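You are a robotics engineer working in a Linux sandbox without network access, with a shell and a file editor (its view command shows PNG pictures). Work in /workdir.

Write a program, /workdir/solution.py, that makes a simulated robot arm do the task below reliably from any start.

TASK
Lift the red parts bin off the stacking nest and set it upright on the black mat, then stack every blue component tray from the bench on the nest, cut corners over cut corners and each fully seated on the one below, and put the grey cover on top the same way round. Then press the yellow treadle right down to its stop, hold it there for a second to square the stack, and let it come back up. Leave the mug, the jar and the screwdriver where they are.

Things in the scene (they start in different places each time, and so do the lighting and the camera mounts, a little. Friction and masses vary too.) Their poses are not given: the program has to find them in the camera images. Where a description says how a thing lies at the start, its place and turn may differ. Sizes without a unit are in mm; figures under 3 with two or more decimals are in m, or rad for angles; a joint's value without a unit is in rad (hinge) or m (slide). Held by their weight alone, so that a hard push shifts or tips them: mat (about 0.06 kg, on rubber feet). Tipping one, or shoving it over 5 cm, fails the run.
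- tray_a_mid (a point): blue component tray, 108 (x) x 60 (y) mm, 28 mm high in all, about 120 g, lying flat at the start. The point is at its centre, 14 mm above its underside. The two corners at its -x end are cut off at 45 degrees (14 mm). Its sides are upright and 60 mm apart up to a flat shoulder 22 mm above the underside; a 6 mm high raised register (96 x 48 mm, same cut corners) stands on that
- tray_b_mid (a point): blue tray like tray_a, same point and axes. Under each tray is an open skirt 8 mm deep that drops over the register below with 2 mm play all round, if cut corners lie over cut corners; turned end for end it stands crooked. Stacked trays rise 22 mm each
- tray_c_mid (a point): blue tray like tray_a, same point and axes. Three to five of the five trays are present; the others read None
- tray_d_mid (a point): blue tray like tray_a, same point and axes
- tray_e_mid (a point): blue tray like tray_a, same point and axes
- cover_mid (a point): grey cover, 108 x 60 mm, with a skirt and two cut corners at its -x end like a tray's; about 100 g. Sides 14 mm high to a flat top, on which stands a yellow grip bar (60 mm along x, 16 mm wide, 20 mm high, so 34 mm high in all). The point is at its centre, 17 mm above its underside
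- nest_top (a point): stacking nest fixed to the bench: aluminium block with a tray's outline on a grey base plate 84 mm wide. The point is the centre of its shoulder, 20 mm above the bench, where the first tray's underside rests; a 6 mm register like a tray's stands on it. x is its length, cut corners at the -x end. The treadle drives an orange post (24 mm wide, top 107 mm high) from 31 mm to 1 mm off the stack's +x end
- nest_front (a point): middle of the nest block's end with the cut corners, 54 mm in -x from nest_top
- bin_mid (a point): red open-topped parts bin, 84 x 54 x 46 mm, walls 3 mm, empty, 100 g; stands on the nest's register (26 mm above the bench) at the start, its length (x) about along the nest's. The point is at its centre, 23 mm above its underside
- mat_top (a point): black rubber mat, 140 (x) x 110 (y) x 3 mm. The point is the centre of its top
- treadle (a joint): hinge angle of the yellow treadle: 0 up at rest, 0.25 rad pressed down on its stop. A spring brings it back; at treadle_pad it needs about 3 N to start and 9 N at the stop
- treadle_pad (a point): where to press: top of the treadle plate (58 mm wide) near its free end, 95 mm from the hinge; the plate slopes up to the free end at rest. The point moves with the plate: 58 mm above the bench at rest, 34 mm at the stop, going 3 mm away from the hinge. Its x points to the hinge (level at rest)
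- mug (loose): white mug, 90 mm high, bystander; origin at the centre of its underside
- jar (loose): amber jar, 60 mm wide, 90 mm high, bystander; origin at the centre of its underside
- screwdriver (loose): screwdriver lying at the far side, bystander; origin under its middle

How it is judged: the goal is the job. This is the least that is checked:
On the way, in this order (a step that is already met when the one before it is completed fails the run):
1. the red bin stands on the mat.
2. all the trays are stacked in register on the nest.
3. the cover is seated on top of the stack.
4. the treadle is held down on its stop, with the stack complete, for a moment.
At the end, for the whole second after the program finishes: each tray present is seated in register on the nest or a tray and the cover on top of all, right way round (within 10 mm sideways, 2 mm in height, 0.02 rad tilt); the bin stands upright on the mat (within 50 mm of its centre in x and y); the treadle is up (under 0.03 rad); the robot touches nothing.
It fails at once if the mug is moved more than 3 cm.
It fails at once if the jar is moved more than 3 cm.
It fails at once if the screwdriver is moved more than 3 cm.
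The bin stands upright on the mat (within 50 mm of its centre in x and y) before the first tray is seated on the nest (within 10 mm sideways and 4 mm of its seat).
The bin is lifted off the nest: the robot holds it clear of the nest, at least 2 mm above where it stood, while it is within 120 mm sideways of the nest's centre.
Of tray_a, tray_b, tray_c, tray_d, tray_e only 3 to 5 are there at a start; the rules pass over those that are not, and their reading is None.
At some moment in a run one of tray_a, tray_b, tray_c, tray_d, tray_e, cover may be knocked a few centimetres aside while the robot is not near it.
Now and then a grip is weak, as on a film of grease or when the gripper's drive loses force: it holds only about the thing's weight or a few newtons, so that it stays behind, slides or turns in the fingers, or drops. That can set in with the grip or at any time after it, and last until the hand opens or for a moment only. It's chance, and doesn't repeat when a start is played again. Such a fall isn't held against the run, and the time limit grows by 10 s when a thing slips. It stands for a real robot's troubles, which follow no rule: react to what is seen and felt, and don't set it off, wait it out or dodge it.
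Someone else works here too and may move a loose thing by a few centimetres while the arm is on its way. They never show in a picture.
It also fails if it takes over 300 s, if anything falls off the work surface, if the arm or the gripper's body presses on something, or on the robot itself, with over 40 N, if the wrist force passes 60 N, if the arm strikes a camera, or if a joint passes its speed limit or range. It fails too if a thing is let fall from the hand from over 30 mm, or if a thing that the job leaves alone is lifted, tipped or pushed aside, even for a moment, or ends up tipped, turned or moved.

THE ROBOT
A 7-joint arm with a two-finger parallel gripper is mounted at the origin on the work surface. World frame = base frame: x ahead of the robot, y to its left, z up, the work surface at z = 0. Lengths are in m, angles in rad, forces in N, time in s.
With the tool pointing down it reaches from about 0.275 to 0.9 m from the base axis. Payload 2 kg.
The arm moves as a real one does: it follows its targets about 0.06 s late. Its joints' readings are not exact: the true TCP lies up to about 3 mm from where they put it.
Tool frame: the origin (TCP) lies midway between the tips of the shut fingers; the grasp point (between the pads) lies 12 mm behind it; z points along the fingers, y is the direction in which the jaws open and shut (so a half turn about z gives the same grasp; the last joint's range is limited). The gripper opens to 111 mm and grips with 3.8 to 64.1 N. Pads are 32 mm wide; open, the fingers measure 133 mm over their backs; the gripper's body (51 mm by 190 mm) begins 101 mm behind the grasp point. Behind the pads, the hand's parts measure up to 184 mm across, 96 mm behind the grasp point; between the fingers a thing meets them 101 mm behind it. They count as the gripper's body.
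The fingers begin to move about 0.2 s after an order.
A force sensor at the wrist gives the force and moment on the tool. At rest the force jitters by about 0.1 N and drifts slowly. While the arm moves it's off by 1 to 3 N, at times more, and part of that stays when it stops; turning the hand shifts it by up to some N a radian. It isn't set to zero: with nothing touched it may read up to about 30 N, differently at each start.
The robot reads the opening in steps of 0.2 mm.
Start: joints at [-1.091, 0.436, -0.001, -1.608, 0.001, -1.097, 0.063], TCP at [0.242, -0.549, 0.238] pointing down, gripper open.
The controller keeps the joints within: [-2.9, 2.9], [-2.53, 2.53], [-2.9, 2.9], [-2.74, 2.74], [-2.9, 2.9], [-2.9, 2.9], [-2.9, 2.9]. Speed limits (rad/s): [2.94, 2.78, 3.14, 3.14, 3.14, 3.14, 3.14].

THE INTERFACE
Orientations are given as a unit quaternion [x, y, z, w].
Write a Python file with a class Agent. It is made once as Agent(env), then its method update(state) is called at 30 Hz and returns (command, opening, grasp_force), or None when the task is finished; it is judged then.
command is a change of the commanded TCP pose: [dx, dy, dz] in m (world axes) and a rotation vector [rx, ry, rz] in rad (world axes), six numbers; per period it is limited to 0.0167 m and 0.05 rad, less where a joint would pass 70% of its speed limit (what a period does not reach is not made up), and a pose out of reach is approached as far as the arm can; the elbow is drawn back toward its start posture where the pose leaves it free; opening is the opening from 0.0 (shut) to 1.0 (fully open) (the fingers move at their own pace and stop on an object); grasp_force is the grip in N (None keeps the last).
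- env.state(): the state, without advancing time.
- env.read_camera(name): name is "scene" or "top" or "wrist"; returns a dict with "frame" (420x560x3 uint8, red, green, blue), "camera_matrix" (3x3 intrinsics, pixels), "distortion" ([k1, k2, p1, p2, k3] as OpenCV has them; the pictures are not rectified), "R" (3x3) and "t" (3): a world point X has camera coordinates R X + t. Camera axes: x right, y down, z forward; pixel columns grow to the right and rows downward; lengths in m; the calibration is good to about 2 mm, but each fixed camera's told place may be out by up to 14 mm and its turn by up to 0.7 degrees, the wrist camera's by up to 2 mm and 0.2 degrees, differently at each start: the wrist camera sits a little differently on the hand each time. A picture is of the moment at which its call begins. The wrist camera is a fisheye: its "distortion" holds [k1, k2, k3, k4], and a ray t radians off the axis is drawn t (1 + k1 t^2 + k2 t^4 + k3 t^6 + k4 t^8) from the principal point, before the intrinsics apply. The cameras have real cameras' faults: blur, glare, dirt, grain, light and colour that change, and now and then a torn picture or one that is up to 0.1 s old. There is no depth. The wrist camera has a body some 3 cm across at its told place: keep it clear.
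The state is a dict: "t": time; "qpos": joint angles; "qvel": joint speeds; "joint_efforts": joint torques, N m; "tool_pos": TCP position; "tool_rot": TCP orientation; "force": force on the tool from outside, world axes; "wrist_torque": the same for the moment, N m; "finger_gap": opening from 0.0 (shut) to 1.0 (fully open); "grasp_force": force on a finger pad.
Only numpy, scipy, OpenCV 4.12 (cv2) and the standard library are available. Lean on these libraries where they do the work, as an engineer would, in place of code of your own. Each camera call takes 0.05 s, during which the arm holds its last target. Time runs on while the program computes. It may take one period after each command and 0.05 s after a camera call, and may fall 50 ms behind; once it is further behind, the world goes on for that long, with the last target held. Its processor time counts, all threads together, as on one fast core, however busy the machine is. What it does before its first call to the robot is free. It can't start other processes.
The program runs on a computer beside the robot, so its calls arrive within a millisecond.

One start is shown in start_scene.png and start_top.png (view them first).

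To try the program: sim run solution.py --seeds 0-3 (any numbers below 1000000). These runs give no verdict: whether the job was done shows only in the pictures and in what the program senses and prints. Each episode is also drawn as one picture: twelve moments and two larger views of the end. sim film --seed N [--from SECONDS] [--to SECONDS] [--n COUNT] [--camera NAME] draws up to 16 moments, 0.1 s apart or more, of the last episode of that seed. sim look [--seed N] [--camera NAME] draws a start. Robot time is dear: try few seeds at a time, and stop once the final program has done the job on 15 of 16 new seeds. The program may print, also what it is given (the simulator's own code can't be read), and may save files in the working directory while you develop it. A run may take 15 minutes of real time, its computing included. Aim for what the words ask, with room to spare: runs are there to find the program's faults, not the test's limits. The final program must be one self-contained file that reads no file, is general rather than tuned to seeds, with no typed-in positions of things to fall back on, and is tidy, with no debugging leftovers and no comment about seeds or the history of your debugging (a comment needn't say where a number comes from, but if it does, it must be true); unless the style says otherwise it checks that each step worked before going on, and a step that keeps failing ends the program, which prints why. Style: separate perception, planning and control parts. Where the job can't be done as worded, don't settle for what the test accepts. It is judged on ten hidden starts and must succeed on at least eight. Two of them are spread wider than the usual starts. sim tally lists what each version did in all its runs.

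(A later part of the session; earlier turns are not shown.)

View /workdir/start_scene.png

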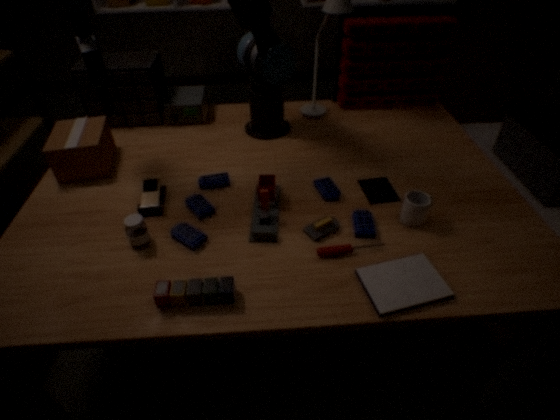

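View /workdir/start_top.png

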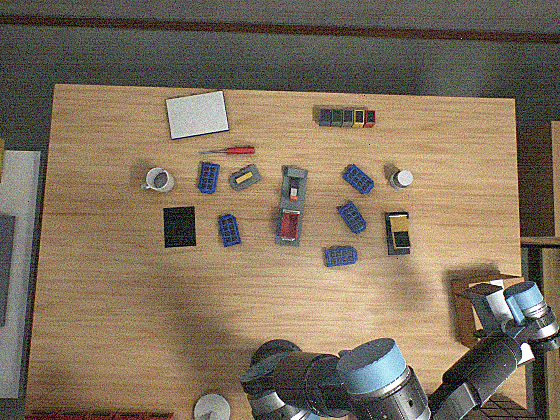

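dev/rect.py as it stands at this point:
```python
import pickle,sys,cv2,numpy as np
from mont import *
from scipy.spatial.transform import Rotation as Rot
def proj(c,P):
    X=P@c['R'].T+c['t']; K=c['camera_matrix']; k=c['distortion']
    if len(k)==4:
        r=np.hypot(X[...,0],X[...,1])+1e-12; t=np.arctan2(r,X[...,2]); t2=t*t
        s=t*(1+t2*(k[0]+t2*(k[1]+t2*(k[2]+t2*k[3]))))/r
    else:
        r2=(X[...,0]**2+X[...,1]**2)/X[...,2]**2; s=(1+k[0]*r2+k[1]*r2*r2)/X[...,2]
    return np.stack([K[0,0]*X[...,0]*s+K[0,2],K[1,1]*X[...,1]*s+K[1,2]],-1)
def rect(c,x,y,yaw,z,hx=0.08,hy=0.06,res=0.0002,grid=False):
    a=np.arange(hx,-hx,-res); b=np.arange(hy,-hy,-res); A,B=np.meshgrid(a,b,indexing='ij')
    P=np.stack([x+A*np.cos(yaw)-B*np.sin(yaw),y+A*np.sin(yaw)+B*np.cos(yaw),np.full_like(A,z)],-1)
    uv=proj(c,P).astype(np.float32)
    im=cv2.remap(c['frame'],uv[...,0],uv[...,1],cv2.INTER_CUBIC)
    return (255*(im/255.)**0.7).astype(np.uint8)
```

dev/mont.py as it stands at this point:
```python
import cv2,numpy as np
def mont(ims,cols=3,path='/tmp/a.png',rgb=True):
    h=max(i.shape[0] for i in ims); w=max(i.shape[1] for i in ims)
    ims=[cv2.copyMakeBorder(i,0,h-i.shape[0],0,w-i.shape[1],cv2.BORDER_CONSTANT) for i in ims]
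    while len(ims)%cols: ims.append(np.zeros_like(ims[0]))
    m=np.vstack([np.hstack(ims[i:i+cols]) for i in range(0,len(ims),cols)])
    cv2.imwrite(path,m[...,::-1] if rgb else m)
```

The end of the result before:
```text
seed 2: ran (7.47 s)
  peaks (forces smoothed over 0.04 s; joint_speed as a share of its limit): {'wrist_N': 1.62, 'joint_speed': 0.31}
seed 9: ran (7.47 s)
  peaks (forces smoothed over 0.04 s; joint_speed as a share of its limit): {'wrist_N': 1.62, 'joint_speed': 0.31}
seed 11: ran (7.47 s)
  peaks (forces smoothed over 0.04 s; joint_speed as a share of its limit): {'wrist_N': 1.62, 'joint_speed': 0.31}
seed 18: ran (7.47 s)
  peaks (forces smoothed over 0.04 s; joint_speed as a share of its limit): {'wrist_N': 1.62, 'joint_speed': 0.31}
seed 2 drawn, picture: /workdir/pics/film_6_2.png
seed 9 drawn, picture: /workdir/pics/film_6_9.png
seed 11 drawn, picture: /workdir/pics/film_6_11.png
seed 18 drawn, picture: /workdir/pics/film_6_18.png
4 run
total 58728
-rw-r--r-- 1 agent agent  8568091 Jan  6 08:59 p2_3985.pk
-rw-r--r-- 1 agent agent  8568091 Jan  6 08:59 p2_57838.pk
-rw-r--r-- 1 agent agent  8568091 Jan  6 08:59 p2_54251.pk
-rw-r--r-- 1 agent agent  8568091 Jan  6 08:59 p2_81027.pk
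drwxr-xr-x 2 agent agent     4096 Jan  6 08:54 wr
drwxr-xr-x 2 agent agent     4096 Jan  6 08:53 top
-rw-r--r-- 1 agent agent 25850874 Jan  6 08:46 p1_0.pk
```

```bash
cd /workdir/dev; python3 -c "
from rect import *
import glob
o=[]
for f in sorted(glob.glob('../data/p2_*')):
    D,log=pickle.load(open(f,'rb'))
    o+=[d['frame'][:300,40:520] for d in D[::3]]
    print(f,[round(d['frame'].mean()) for d in D])
mont(o,4)"
```

View /tmp/a.png

```text
../data/p2_3985.pk [104, 87, 87, 90, 90, 90, 94, 87, 75, 89, 97, 90]
../data/p2_54251.pk [93, 78, 83, 93, 101, 93, 91, 90, 92, 98, 87, 87]
../data/p2_57838.pk [53, 61, 61, 71, 61, 64, 62, 65, 62, 63, 56, 67]
../data/p2_81027.pk [94, 94, 90, 106, 105, 96, 100, 100, 77, 123, 103, 103]
```

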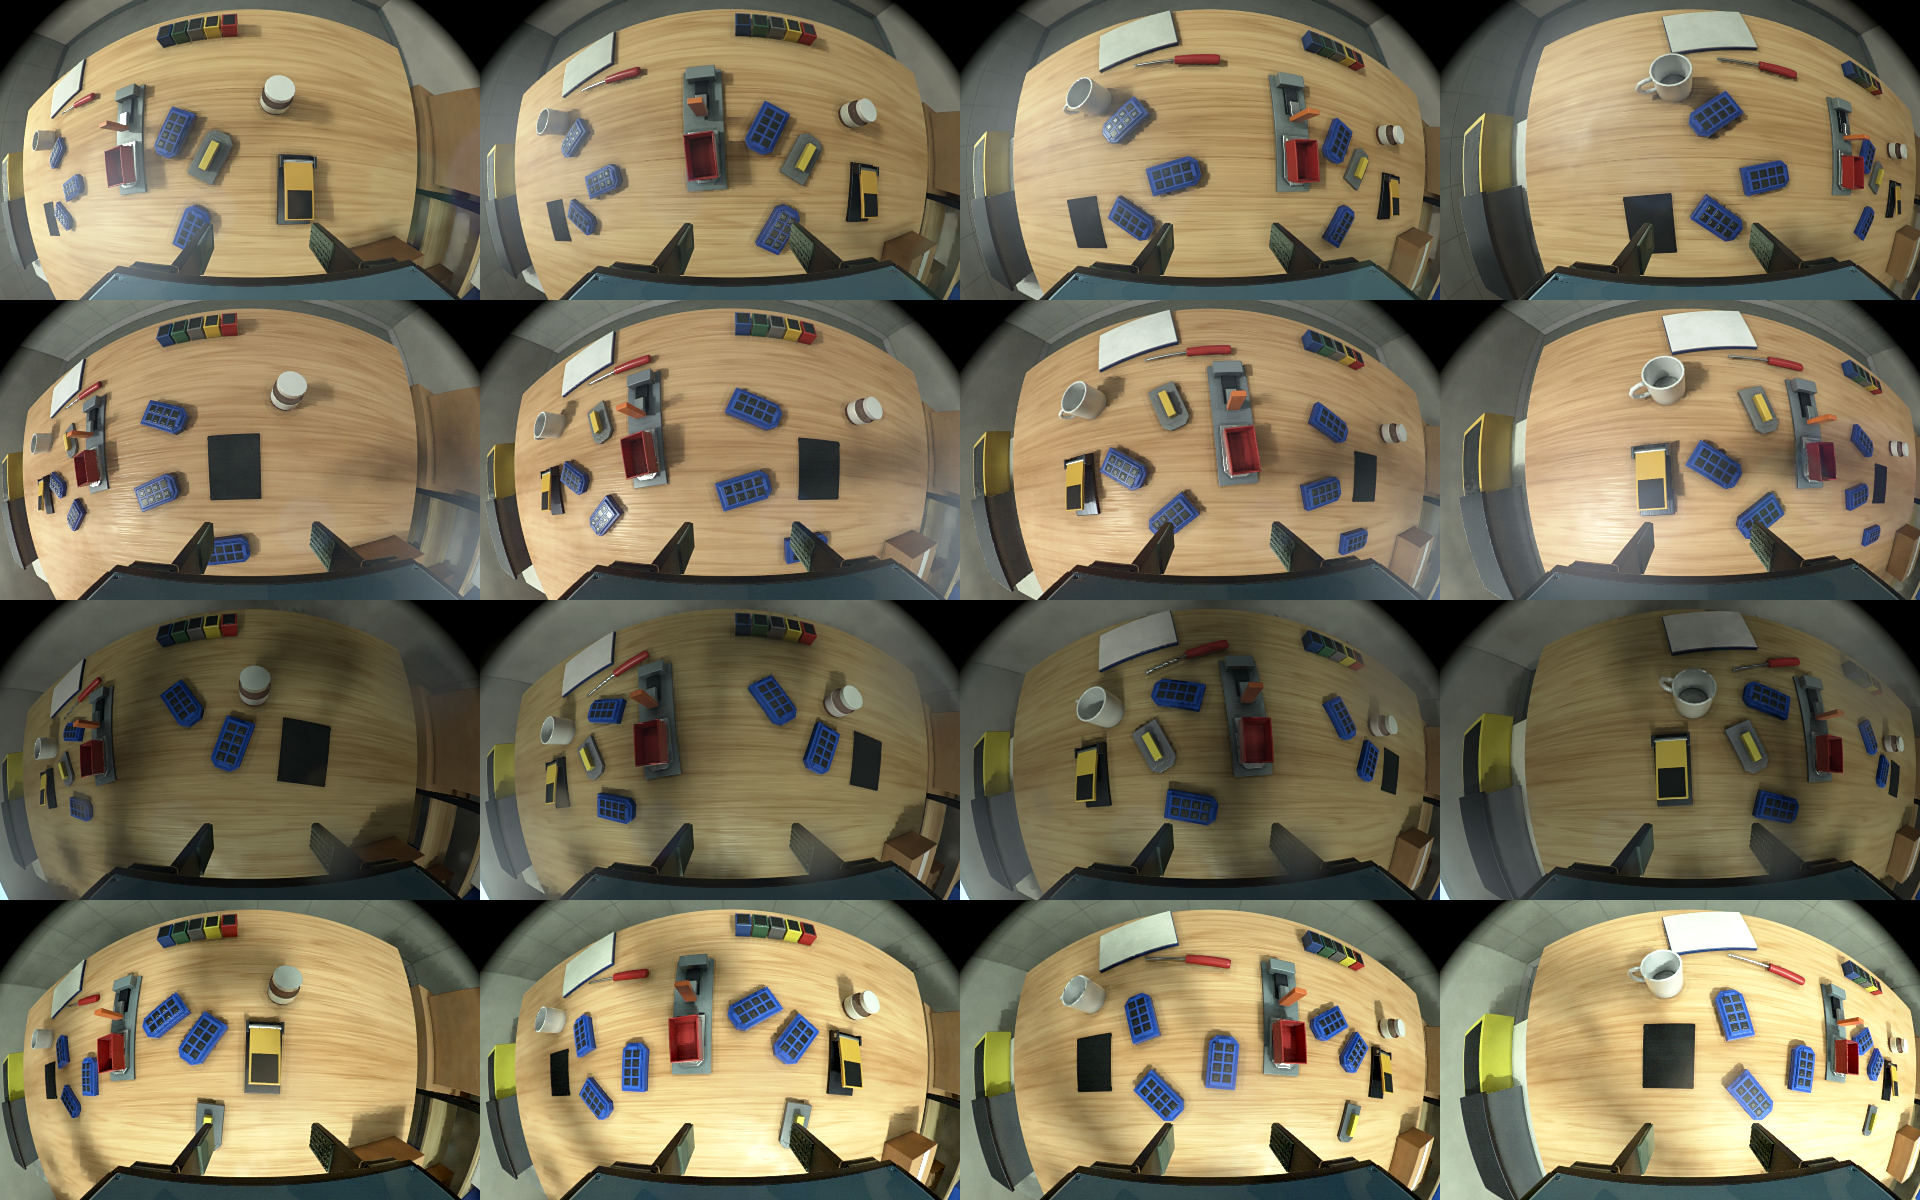

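```bash
cd /workdir/dev; cat > perc.py <<'E'
from dataclasses import dataclass

import cv2
import numpy as np
from scipy.spatial.transform import Rotation

cv2.setNumThreads(1)
MM = 1e-3

# ----------------------------------------------------------------------------
# Geometry helpers. A pose is a 4x4 matrix.
# ----------------------------------------------------------------------------


def pose(x=0.0, y=0.0, z=0.0, yaw=0.0, pitch=0.0, roll=0.0):
    T = np.eye(4)
    T[:3, :3] = Rotation.from_euler("ZYX", [yaw, pitch, roll]).as_matrix()
    T[:3, 3] = x, y, z
    return T


def inverse(T):
    out = np.eye(4)
    out[:3, :3] = T[:3, :3].T
    out[:3, 3] = -T[:3, :3].T @ T[:3, 3]
    return out


def apply(T, points):
    return points @ T[:3, :3].T + T[:3, 3]


def difference(A, B):
    """Shift and rotation vector, in world axes, that take pose B to pose A."""
    turn = Rotation.from_matrix(A[:3, :3] @ B[:3, :3].T).as_rotvec()
    return np.r_[A[:3, 3] - B[:3, 3], turn]


def moved(T, step):
    """Pose T after a shift and a rotation vector in world axes."""
    out = T.copy()
    out[:3, 3] += step[:3]
    out[:3, :3] = Rotation.from_rotvec(step[3:]).as_matrix() @ T[:3, :3]
    return out


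def yaw_of(T):
    return np.arctan2(T[1, 0], T[0, 0])


def tilt_of(T):
    return np.arccos(np.clip(T[2, 2], -1, 1))


def levelled(T, z=None):
    return pose(T[0, 3], T[1, 3], T[2, 3] if z is None else z, yaw_of(T))


def apart(A, B):
    """Sideways distance between two poses."""
    return np.linalg.norm(A[:2, 3] - B[:2, 3])


def wrap(angle):
    return (angle + np.pi) % (2 * np.pi) - np.pi


def box(x0, x1, half_width):
    return np.array([[x1, -half_width], [x1, half_width], [x0, half_width], [x0, -half_width]], float)


def cut_box(half_length, half_width, cut):
    a, b = half_length, half_width
    return np.array([[a, -b], [a, b], [cut - a, b], [-a, b - cut], [-a, cut - b], [cut - a, -b]], float)


def disc(radius):
    a = np.linspace(0, 2 * np.pi, 16, endpoint=False)
    return radius * np.c_[np.cos(a), np.sin(a)]


HALF_TURN = pose(yaw=np.pi)
JAW_SPAN = 111 * MM

# ----------------------------------------------------------------------------
# Perception
# ----------------------------------------------------------------------------

# Contrast across an edge (inside less outside) as weights on log red, green and blue.
BLUER = np.array([-1.0, 0.0, 1.0])
REDDER = np.array([1.0, -1.0, 0.0])
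YELLOWER = np.array([0.5, 0.5, -1.0])
DARKER = np.array([-0.4, -0.4, -0.2])
LESS_BLUE = np.array([0.3, 0.0, -1.0])
ANY = np.zeros(3)

# Log colour to brightness and two colour differences; brightness counts less, for shadows.
OPPONENT = np.array([[0.2, 0.2, 0.2], [-0.8, 0.0, 0.8], [0.5, -1.0, 0.5]], np.float32)
WOOD, BLUE, GREY, YELLOW = (185, 150, 105), (50, 75, 150), (110, 112, 108), (200, 175, 55)
RED, BLACK, WHITE, ORANGE = (140, 35, 40), (45, 45, 45), (200, 200, 195), (190, 105, 55)


def log_colour(rgb):
    return np.log(np.asarray(rgb, np.float32) + 12)


class Model:
    """Shape and colour of a thing: edges to fit and a top view to search for. Built in mm."""

    def __init__(self, name, outline, height, plane, turns):
        self.name = name
        self.outline = outline * MM
        self.height = height * MM
        self.plane = plane * MM          # height at which the top view is matched
        self.turns = turns               # the angle after which the top view nearly repeats
        self.patches = []
        self.rows = []
        self.groups = 0

    def paint(self, polygon, colour):
        self.patches.append((polygon * MM, colour))
        return self

    def lines(self, polygons, z, contrast, frame=np.eye(4)):
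        """Anticlockwise outlines on an upward face."""
        for polygon in polygons:
            self._add(polygon, z, 0, contrast, frame)
        self.groups += 1
        return self

    def prism(self, polygon, bottom, top, contrast):
        """Silhouette of a prism: the foot of the sides facing the camera, the top of the others."""
        self._add(polygon, bottom, 1, contrast, np.eye(4))
        self._add(polygon, top, -1, contrast, np.eye(4))
        self.groups += 1
        return self

    def _add(self, polygon, z, facing, contrast, frame):
        for a, b in zip(polygon, np.roll(polygon, -1, 0)):
            length = np.linalg.norm(b - a)
            along = (b - a) / length
            count = max(int((length - 4) / 4), 1)
            for s in 2 + (np.arange(count) + 0.5) * (length - 4) / count:
                point = apply(frame, np.r_[a + s * along, z] * MM)
                self.rows.append(np.r_[point, frame[:3, :2] @ along, contrast, facing, self.groups])
        self.samples = np.array(self.rows)

    def template(self, pixel):
        """The top view on bare bench, and where the model's origin lies in it."""
        corners = np.vstack([polygon for polygon, _ in self.patches])
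        low = corners.min(0) - 10 * MM
        size = np.ceil((corners.max(0) + 10 * MM - low) / pixel).astype(int)
        fine = np.empty((size[1] * 8, size[0] * 8, 3), np.float32)
        fine[:] = log_colour(WOOD)
        for polygon, colour in self.patches:
            cv2.fillPoly(fine, [np.int32((polygon - low) / pixel * 8)], log_colour(colour).tolist())
        image = cv2.resize(fine, size, interpolation=cv2.INTER_AREA) @ OPPONENT.T
        return cv2.GaussianBlur(image, (0, 0), 0.7), -low / pixel - 0.5


def build_models():
    outline = cut_box(54, 30, 14)
    pockets = [box(-8.4, 8.4, 8.4) + [x, y] for x in 1.0 + 20.6 * np.arange(-1.5, 2) for y in (-10.5, 10.5)]
    tray = Model("tray", outline, 28, 24, np.pi).paint(outline, BLUE)
    tray.prism(outline, 0, 22, BLUER).lines(pockets, 28, LESS_BLUE)
    for pocket in pockets:
        tray.paint(pocket, (60, 62, 75))

    bar = box(-30, 30, 8)
    cover = Model("cover", outline, 34, 22, np.pi).paint(outline, GREY).paint(bar, YELLOW)
    cover.prism(outline, 0, 14, BLUER).prism(bar, 14, 34, YELLOWER)

    walls = box(-42, 42, 27)
    parts_bin = Model("bin", walls, 46, 30, np.pi).paint(walls * 1.25, GREY).paint(walls, RED)
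    parts_bin.prism(walls, 0, 46, REDDER)

    sheet = box(-70, 70, 55)
    mat = Model("mat", sheet, 3, 3, np.pi).paint(sheet, BLACK).prism(sheet, 0, 3, DARKER)

    plate = box(-66, 212, 42)
    nest = Model("nest", plate, 26, 10, 2 * np.pi).paint(plate, GREY)
    nest.prism(plate, 0, 6, BLUER).prism(outline, 6, 20, ANY)

    # The treadle's origin is on the bench under the pad; its plate slopes down to the hinge.
    slope = pose(z=58 * MM, pitch=0.25)
    lever, tread = box(-15, 92, 29), box(-13, 38, 25)
    treadle = Model("treadle", box(-25, 110, 40), 65, 50, 2 * np.pi)
    treadle.paint(box(-18, 104, 35), BLACK).paint(lever, YELLOW).paint(tread, BLACK)
    treadle.lines([lever], 0, YELLOWER, slope).lines([tread], 0, DARKER, slope)
    return tray, cover, parts_bin, mat, nest, treadle


TRAY, COVER, BIN, MAT, NEST, TREADLE = build_models()


class View:
    """A wrist picture with its calibration and the parts of the hand that block it."""

    def __init__(self, frames, shot, tool, gap):
        logs = np.array([log_colour(frame) for frame in frames])
        logs -= logs[:, 60:260:4, 140:420:4].mean((1, 2), keepdims=True)
        self.image = np.median(logs, 0)
        self.K, self.k = np.asarray(shot["camera_matrix"]), np.asarray(shot["distortion"])
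        self.R, self.t = np.asarray(shot["R"]), np.asarray(shot["t"])
        self.origin = -self.R.T @ self.t
        self.tool = tool
        inner, outer = gap / 2 - MM, gap / 2 + 14 * MM
        self.blockers = np.array([
            [[-0.029, -0.098, -0.19], [0.029, 0.098, -0.105]],
            [[-0.018, inner, -0.11], [0.018, outer, 0.002]],
            [[-0.018, -outer, -0.11], [0.018, -inner, 0.002]]])

    def project(self, points):
        X = points @ self.R.T + self.t
        r = np.hypot(X[..., 0], X[..., 1]) + 1e-12
        t = np.arctan2(r, X[..., 2])
        scale = t * np.polyval(np.r_[self.k[::-1], 1], t * t) / r
        return X[..., :2] * scale[..., None] * self.K.diagonal()[:2] + self.K[:2, 2]

    def sees(self, points):
        """Which points are inside the picture and not behind the hand."""
        offset = self.project(points) - self.K[:2, 2]
        seen = (np.linalg.norm(offset, axis=-1) < 250) & (np.abs(offset[..., 1]) < 200)
        to_tool = inverse(self.tool)
        eye = apply(to_tool, self.origin)
        step = 1 / (apply(to_tool, points) - eye + 1e-12)
        for low, high in self.blockers:
            a, b = (low - eye) * step, (high - eye) * step
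            enter, leave = np.minimum(a, b).max(-1), np.maximum(a, b).min(-1)
            seen &= (enter > leave) | (enter > 1) | (leave < 0)
        return seen

    def sample(self, pixels):
        return cv2.remap(self.image, pixels.astype(np.float32), None, cv2.INTER_CUBIC,
                         borderMode=cv2.BORDER_REPLICATE)


def plan_view(views, low, high, z, pixel):
    """The plane at height z seen from above, each spot taken mostly from the nearest view."""
    x, y = np.meshgrid(np.arange(low[0], high[0], pixel), np.arange(low[1], high[1], pixel))
    points = np.dstack([x, y, np.full_like(x, z)])
    total, weights = 0, 1e-6
    for view in views:
        steepness = (view.origin[2] - z) / np.linalg.norm(points - view.origin, axis=2)
        weight = (view.sees(points) * steepness ** 16)[..., None]
        image = view.sample(view.project(points))
        if weight.any():
            image -= np.median(image[weight[..., 0] > 0.05 * weight.max()], 0)
        total, weights = total + weight * image, weights + weight
    return (total / weights).astype(np.float32) @ OPPONENT.T


def candidates(model, views, low, high, base, count, pixel):
    """Rough poses, best first, at which the model's top view matches between two corners."""
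    template, anchor = model.template(pixel)
    margin = np.abs(model.outline).max() + 10 * MM
    low, high = np.asarray(low), np.asarray(high)
    image = plan_view(views, low - margin, high + margin, base + model.plane, pixel)
    image = cv2.GaussianBlur(image, (0, 0), 0.7)
    corners = np.array([[0, 0], [1, 0], [0, 1], [1, 1]]) * image.shape[1::-1]
    found = []
    for yaw in np.arange(0, model.turns - 0.01, np.pi / 18):
        unturn = pose(yaw=-yaw)[:2, :2]
        span = corners @ unturn.T
        size = np.ceil(np.ptp(span, axis=0)).astype(int)
        turned = cv2.warpAffine(image, np.c_[unturn, -span.min(0)], size)
        match = cv2.matchTemplate(turned, template, cv2.TM_CCOEFF_NORMED)
        peaks = (match >= cv2.dilate(match, np.ones((7, 7)))) & (match > 0.3) & (match < 0.999)
        for row, column in np.argwhere(peaks):
            xy = low - margin + pixel * (np.array([column, row]) + anchor + span.min(0)) @ unturn
            if np.all(xy > low) and np.all(xy < high):
                found.append((match[row, column], *xy, yaw))
    best = []
    for match, x, y, yaw in sorted(found, reverse=True):
        if all(np.hypot(x - T[0, 3], y - T[1, 3]) > 35 * MM for T, _ in best):
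            best.append((pose(x, y, base, yaw), match))
            if len(best) == count:
                break
    return best


@dataclass
class Fit:
    model: Model
    pose: np.ndarray
    score: float        # share of the visible edges found where the pose puts them


def measure_edges(model, T, view, reach):
    """Look across each visible model edge, `reach` pixels either way, for its image."""
    rows = model.samples
    eye = apply(inverse(T), view.origin) - rows[:, :3]
    facing = eye[:, 0] * rows[:, 4] - eye[:, 1] * rows[:, 3]
    rows = rows[(facing * rows[:, 9] >= 0) & view.sees(apply(T, rows[:, :3]))]
    if len(rows) < 8:
        return None
    points = apply(T, rows[:, :3])
    pixels = view.project(points)
    gradient = np.stack([view.project(points + step) - pixels for step in np.eye(3) * 1e-5], 2) / 1e-5
    along = np.einsum("nij,nj->ni", gradient, rows[:, 3:6] @ T[:3, :3].T)
    along /= np.linalg.norm(along, axis=1, keepdims=True)
    outward = np.c_[-along[:, 1], along[:, 0]]

    steps = np.arange(-reach - 1.5, reach + 1.6, 0.5)
    across = pixels[:, None] + steps[:, None] * outward[:, None]
    profile = sum(view.sample(across + s * along[:, None]) for s in (-1, 0, 1)) / 3
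    change = profile[:, :-4] - profile[:, 4:]
    signed = np.einsum("nsc,nc->ns", change, rows[:, 6:9])
    strength = np.where(rows[:, 6:9].any(1)[:, None], signed, np.linalg.norm(change, axis=2) / 2)
    before, middle, after = strength[:, :-2], strength[:, 1:-1], strength[:, 2:]
    steps = steps[3:-3]
    merit = middle * ((middle >= before) & (middle > after)) * np.exp(-0.5 * (steps / reach) ** 2)
    peak = np.arange(len(rows)), merit.argmax(1)
    curve = np.minimum(before[peak] - 2 * middle[peak] + after[peak], -1e-6)
    offset = steps[peak[1]] + np.clip(0.25 * (before[peak] - after[peak]) / curve, -0.25, 0.25)
    weight = np.clip((merit[peak] - 0.04) / 0.08, 0, 1)

    normal = np.einsum("ni,nij->nj", outward, gradient)
    return np.c_[normal, np.cross(points - T[:3, 3], normal), offset, weight, rows[:, 10]]


def refine(model, start, views, z_play=2 * MM, tilt_play=0.001, reaches=(5, 4, 3, 2, 1.5, 1.5)):
    """Fit the model's edges to the views; height and tilt stay within about their play."""
    prior = 1 / np.array([0.05, 0.05, z_play, tilt_play, tilt_play, 0.5]) ** 2
    T = start
    for reach in reaches:
        found = [m for m in (measure_edges(model, T, view, reach) for view in views) if m is not None]
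        if not found:
            return Fit(model, start, 0.0)
        found = np.vstack(found)
        J, (offset, strength, group) = found[:, :6], found[:, 6:].T
        step = np.zeros(6)
        for scale in (reach / 2, reach / 3, reach / 4):
            weight = strength / (1 + ((offset - J @ step) / scale) ** 2) / max(reach / 1.5, 1) ** 2
            step = np.linalg.solve(J.T * weight @ J + np.diag(prior),
                                   J.T @ (weight * offset) + prior * difference(start, T))
        T = moved(T, step)
    hit = strength * np.exp(-0.5 * ((offset - J @ step) / 0.6) ** 2)
    shares = [hit[group == g].sum() / max((group == g).sum(), 8) for g in range(model.groups)]
    return Fit(model, T, float(np.mean(shares)))


def nearest_views(views, T, count):
    return sorted(views, key=lambda view: np.linalg.norm(view.origin - T[:3, 3]))[:count]
E
cat > viz.py <<'E'
from perc import *
import pickle
from mont import mont
def tool_of(st):
    T=np.eye(4); T[:3,:3]=Rotation.from_quat(st['tool_rot']).as_matrix(); T[:3,3]=st['tool_pos']; return T
def mkview(ds): return View([d['frame'] for d in ds],ds[-1],tool_of(ds[-1]['st']),ds[-1]['st']['finger_gap']*JAW_SPAN)
def draw(model,T,v,S=5,half=70,label=''):
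    im=np.exp(v.image); im=im/np.percentile(im[60:260,140:420],99); im=(np.clip(im,0,1)**0.8*255).astype(np.uint8)
    c=v.project(apply(T,np.r_[model.outline.mean(0),model.plane]))
    M=np.array([[S,0,S*(half-c[0])],[0,S,S*(half-c[1])]],float)
    o=cv2.warpAffine(im,M,(2*half*S,2*half*S),flags=cv2.INTER_CUBIC)
    rows=model.samples; eye=apply(inverse(T),v.origin)-rows[:,:3]
    f=eye[:,0]*rows[:,4]-eye[:,1]*rows[:,3]; P=apply(T,rows[:,:3]); ok=(f*rows[:,9]>=0)&v.sees(P)
    for p in v.project(P[ok]):
        q=M@np.r_[p,1]; cv2.circle(o,(int(q[0]*16),int(q[1]*16)),20,(0,255,0),-1,cv2.LINE_AA,4)
    cv2.putText(o,label,(3,16),0,0.5,(255,255,255),1)
    return o
def ps(T): return '%.1f %.1f %.1f yaw %.3f tilt %.3f'%(*(T[:3,3]*1e3),yaw_of(T),tilt_of(T))
E
cat > t1.py <<'E'
from viz import *
import glob,time
o=[]
for f in sorted(glob.glob('../data/p2_*')):
    D,log=pickle.load(open(f,'rb'))
    t0=time.time(); V=[mkview(D[i:i+3]) for i in range(0,12,3)]; print(f,time.time()-t0)
    for m,n,base in ((TRAY,8,0),(COVER,3,0),(BIN,2,0.026),(MAT,3,0),(NEST,3,0),(TREADLE,3,0)):
        t0=time.time(); C=candidates(m,V,(0.25,-0.62),(0.8,0.62),base,n,0.004); t1=time.time()
        for i,(T,s) in enumerate(C):
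            vs=nearest_views(V,T,2)
            F=sorted([refine(m,T@h,vs) for h in (np.eye(4),HALF_TURN)],key=lambda f:-f.score)
            print(m.name,'%.2f'%s,ps(F[0].pose),'%.2f %.2f'%(F[0].score,F[1].score))
            if i==0: o.append(draw(m,F[0].pose,vs[0],4,40 if m!=NEST else 70,m.name) if m!=NEST else draw(m,F[0].pose,vs[0],2,80))
        print('   t',t1-t0,time.time()-t1)
mont(o,6)
E
python3 t1.py
```

View /tmp/a.png

```text
../data/p2_3985.pk 0.4154353141784668
tray 0.93 497.6 204.1 0.2 yaw 1.816 tilt 0.000 0.95 0.83
tray 0.91 401.1 308.2 -0.9 yaw 0.967 tilt 0.000 0.93 0.82
tray 0.86 378.4 -218.3 -0.3 yaw 2.669 tilt 0.000 0.96 0.80
tray 0.86 593.3 -184.3 0.5 yaw -0.455 tilt 0.000 0.87 0.77
tray 0.86 625.1 319.9 0.7 yaw -0.918 tilt 0.000 0.89 0.79
tray 0.62 424.3 462.7 -0.0 yaw -1.505 tilt 0.000 0.28 0.24
tray 0.48 694.0 -63.7 -2.1 yaw 1.621 tilt 0.000 0.19 0.13
tray 0.48 537.9 -267.3 -4.8 yaw 2.652 tilt 0.000 0.38 0.29
   t 2.7177770137786865 0.7478094100952148
cover 0.80 538.0 -267.7 1.8 yaw 2.647 tilt 0.000 0.91 0.81
cover 0.44 378.5 -217.4 2.1 yaw 2.672 tilt 0.000 0.40 0.33
cover 0.43 508.9 -463.9 0.9 yaw 1.536 tilt 0.000 0.23 0.21
   t 2.0802857875823975 0.2871971130371094
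bin 0.76 533.4 -57.5 25.2 yaw 0.101 tilt 0.000 0.78 0.78
bin 0.60 753.1 157.6 26.1 yaw -1.412 tilt 0.000 0.08 0.08
   t 2.631176710128784 0.15019869804382324
mat 0.88 384.6 460.4 -1.2 yaw -3.075 tilt 0.000 0.97 0.97
mat 0.54 356.7 -232.8 3.9 yaw 2.670 tilt 0.000 0.46 0.46
mat 0.52 687.9 -60.5 1.2 yaw -0.008 tilt 0.000 0.37 0.37
   t 2.732187032699585 0.27739858627319336
nest 0.46 534.0 -272.9 0.2 yaw -0.403 tilt 0.000 0.24 0.16
nest 0.46 378.8 -217.5 -2.2 yaw 2.673 tilt 0.000 0.38 0.29
nest 0.43 395.8 308.7 -0.7 yaw 1.420 tilt 0.000 0.24 0.21
   t 7.681569814682007 0.37699031829833984
treadle 0.78 433.7 -443.7 3.5 yaw 0.019 tilt 0.000 0.61 0.26
treadle 0.55 500.0 227.5 -0.2 yaw -2.918 tilt 0.000 0.27 0.26
treadle 0.54 414.6 325.2 -0.4 yaw -0.555 tilt 0.000 0.24 0.18
   t 6.233925819396973 0.3330719470977783
../data/p2_54251.pk 0.38602280616760254
tray 0.93 465.1 -139.2 0.6 yaw 1.873 tilt 0.000 0.89 0.79
tray 0.92 515.7 317.6 1.4 yaw 1.040 tilt 0.000 0.85 0.75
tray 0.92 634.3 -161.3 1.8 yaw 1.171 tilt 0.000 0.85 0.73
tray 0.77 405.8 213.1 0.5 yaw -0.898 tilt 0.000 0.89 0.83
tray 0.75 327.4 -293.9 0.4 yaw 1.712 tilt 0.000 0.91 0.80
tray 0.62 550.1 -317.6 -1.7 yaw 1.600 tilt 0.000 0.24 0.20
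tray 0.60 477.4 -319.6 -2.1 yaw 1.598 tilt 0.000 0.25 0.20
tray 0.52 712.5 90.7 -0.4 yaw -0.744 tilt 0.000 0.12 0.12
   t 2.6484665870666504 0.7548518180847168
cover 0.82 649.4 216.3 2.6 yaw 0.398 tilt 0.000 0.96 0.85
cover 0.46 634.7 -160.0 5.3 yaw 1.173 tilt 0.000 0.39 0.30
cover 0.44 327.6 -293.6 0.6 yaw 1.702 tilt 0.000 0.46 0.39
   t 2.662421226501465 0.23642587661743164
bin 0.82 545.2 72.6 25.4 yaw -2.977 tilt 0.000 0.85 0.85
bin 0.62 777.7 136.2 26.1 yaw 1.751 tilt 0.000 0.19 0.19
   t 2.7464537620544434 0.18929147720336914
mat 0.98 513.7 -316.2 1.5 yaw -3.114 tilt 0.000 0.89 0.89
mat 0.51 635.3 -158.5 -1.3 yaw 0.989 tilt 0.000 0.18 0.18
mat 0.50 310.9 -304.8 -0.1 yaw -1.336 tilt 0.000 0.35 0.35
   t 2.9862279891967773 0.2448580265045166
nest 0.44 434.5 215.1 1.4 yaw -2.465 tilt 0.000 0.21 0.11
nest 0.44 518.6 314.9 0.7 yaw 0.913 tilt 0.000 0.27 0.27
nest 0.39 312.9 -167.7 0.0 yaw -1.566 tilt 0.000 0.23 0.12
   t 7.454888105392456 0.35336923599243164
treadle 0.75 453.2 442.4 2.7 yaw 0.050 tilt 0.000 0.61 0.30
treadle 0.61 470.2 400.4 -0.4 yaw 0.706 tilt 0.000 0.14 0.09
treadle 0.53 511.8 300.6 -0.7 yaw -2.800 tilt 0.000 0.22 0.18
   t 5.6522698402404785 0.14318108558654785
../data/p2_57838.pk 0.3477141857147217
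tray 0.90 429.0 169.4 0.9 yaw 1.388 tilt 0.000 0.95 0.83
tray 0.88 559.5 -312.0 3.0 yaw -0.356 tilt 0.000 0.91 0.79
tray 0.88 659.5 -203.1 2.6 yaw 0.580 tilt 0.000 0.89 0.78
tray 0.83 676.2 198.4 2.0 yaw -1.805 tilt 0.000 0.94 0.81
tray 0.62 581.4 -471.0 1.5 yaw 1.475 tilt 0.000 0.25 0.23
tray 0.55 726.3 67.1 0.5 yaw 2.583 tilt 0.000 0.14 0.14
tray 0.55 252.1 303.3 0.0 yaw 2.094 tilt 0.000 0.00 0.00
tray 0.52 509.8 -464.3 1.9 yaw 1.479 tilt 0.000 0.25 0.23
   t 1.9806203842163086 0.37095022201538086
cover 0.86 559.7 246.0 3.7 yaw 0.494 tilt 0.000 0.92 0.82
cover 0.47 660.3 -202.0 6.3 yaw 0.578 tilt 0.000 0.45 0.37
cover 0.45 428.7 170.4 4.0 yaw 1.385 tilt 0.000 0.45 0.38
   t 2.2580065727233887 0.287250280380249
bin 0.84 565.6 45.2 25.7 yaw -3.087 tilt 0.000 0.91 0.91
bin 0.64 766.1 137.3 25.7 yaw 2.225 tilt 0.000 0.12 0.12
   t 2.494636058807373 0.07221198081970215
mat 0.93 548.2 -467.8 2.4 yaw -0.096 tilt 0.000 0.93 0.93
mat 0.48 665.2 -213.0 -0.6 yaw 0.594 tilt 0.000 0.20 0.20
mat 0.47 419.6 157.7 3.6 yaw -1.765 tilt 0.000 0.36 0.36
   t 2.580406904220581 0.24278569221496582
nest 0.47 660.3 -201.8 0.6 yaw 0.578 tilt 0.000 0.38 0.26
nest 0.46 557.0 -294.5 1.0 yaw 0.644 tilt 0.000 0.21 0.17
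nest 0.46 707.0 -366.1 0.4 yaw 2.777 tilt 0.000 0.20 0.18
   t 7.567284345626831 0.3972039222717285
treadle 0.83 476.5 403.4 2.5 yaw 0.032 tilt 0.000 0.60 0.29
treadle 0.59 601.2 408.3 0.6 yaw -3.091 tilt 0.000 0.21 0.14
treadle 0.51 584.4 -309.3 0.8 yaw 1.246 tilt 0.000 0.26 0.25
   t 4.144649028778076 0.13499665260314941
../data/p2_81027.pk 0.4517807960510254
tray 0.92 452.2 235.5 -0.4 yaw 0.765 tilt 0.000 0.80 0.74
tray 0.91 523.0 104.7 -1.5 yaw 3.053 tilt 0.000 0.89 0.77
tray 0.90 572.7 -247.4 0.2 yaw -0.641 tilt 0.000 0.82 0.71
tray 0.88 636.1 -158.3 -0.6 yaw -1.000 tilt 0.000 0.76 0.69
tray 0.86 630.9 277.5 -0.1 yaw -2.878 tilt 0.000 0.80 0.69
tray 0.56 572.6 415.4 0.9 yaw -1.595 tilt 0.000 0.33 0.26
tray 0.49 728.5 -33.5 0.5 yaw -2.507 tilt 0.000 0.18 0.17
tray 0.47 503.4 417.0 0.9 yaw -1.607 tilt 0.000 0.32 0.28
   t 2.470205068588257 0.8183419704437256
cover 0.71 381.2 -257.3 0.7 yaw -0.130 tilt 0.000 0.77 0.72
cover 0.43 452.2 235.7 6.3 yaw 0.767 tilt 0.000 0.41 0.35
cover 0.42 636.5 -156.3 3.0 yaw -0.996 tilt 0.000 0.46 0.39
   t 2.8874998092651367 0.2342700958251953
bin 0.83 568.5 -27.2 22.7 yaw -3.093 tilt 0.000 0.85 0.85
bin 0.62 734.1 132.9 26.1 yaw -1.858 tilt 0.000 0.11 0.11
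   t 2.7828140258789062 0.1576530933380127
mat 0.93 539.1 415.7 -1.8 yaw 3.115 tilt 0.000 0.93 0.93
mat 0.51 736.3 -35.6 -0.8 yaw 2.908 tilt 0.000 0.21 0.21
mat 0.48 454.4 237.0 -2.0 yaw 0.765 tilt 0.000 0.16 0.16
   t 2.896063804626465 0.3100855350494385
nest 0.42 482.8 247.4 -1.0 yaw 0.170 tilt 0.000 0.19 0.14
nest 0.40 630.1 277.3 0.5 yaw -2.917 tilt 0.000 0.34 0.29
nest 0.38 357.9 166.3 0.4 yaw -2.388 tilt 0.000 0.10 0.07
   t 6.18712854385376 0.17789721488952637
treadle 0.78 499.9 -374.7 3.2 yaw -0.018 tilt 0.000 0.61 0.27
treadle 0.54 607.5 271.2 -0.4 yaw -2.877 tilt 0.000 0.24 0.23
treadle 0.53 627.1 -378.2 1.0 yaw 3.101 tilt 0.000 0.26 0.11
   t 4.852020740509033 0.15709233283996582
```

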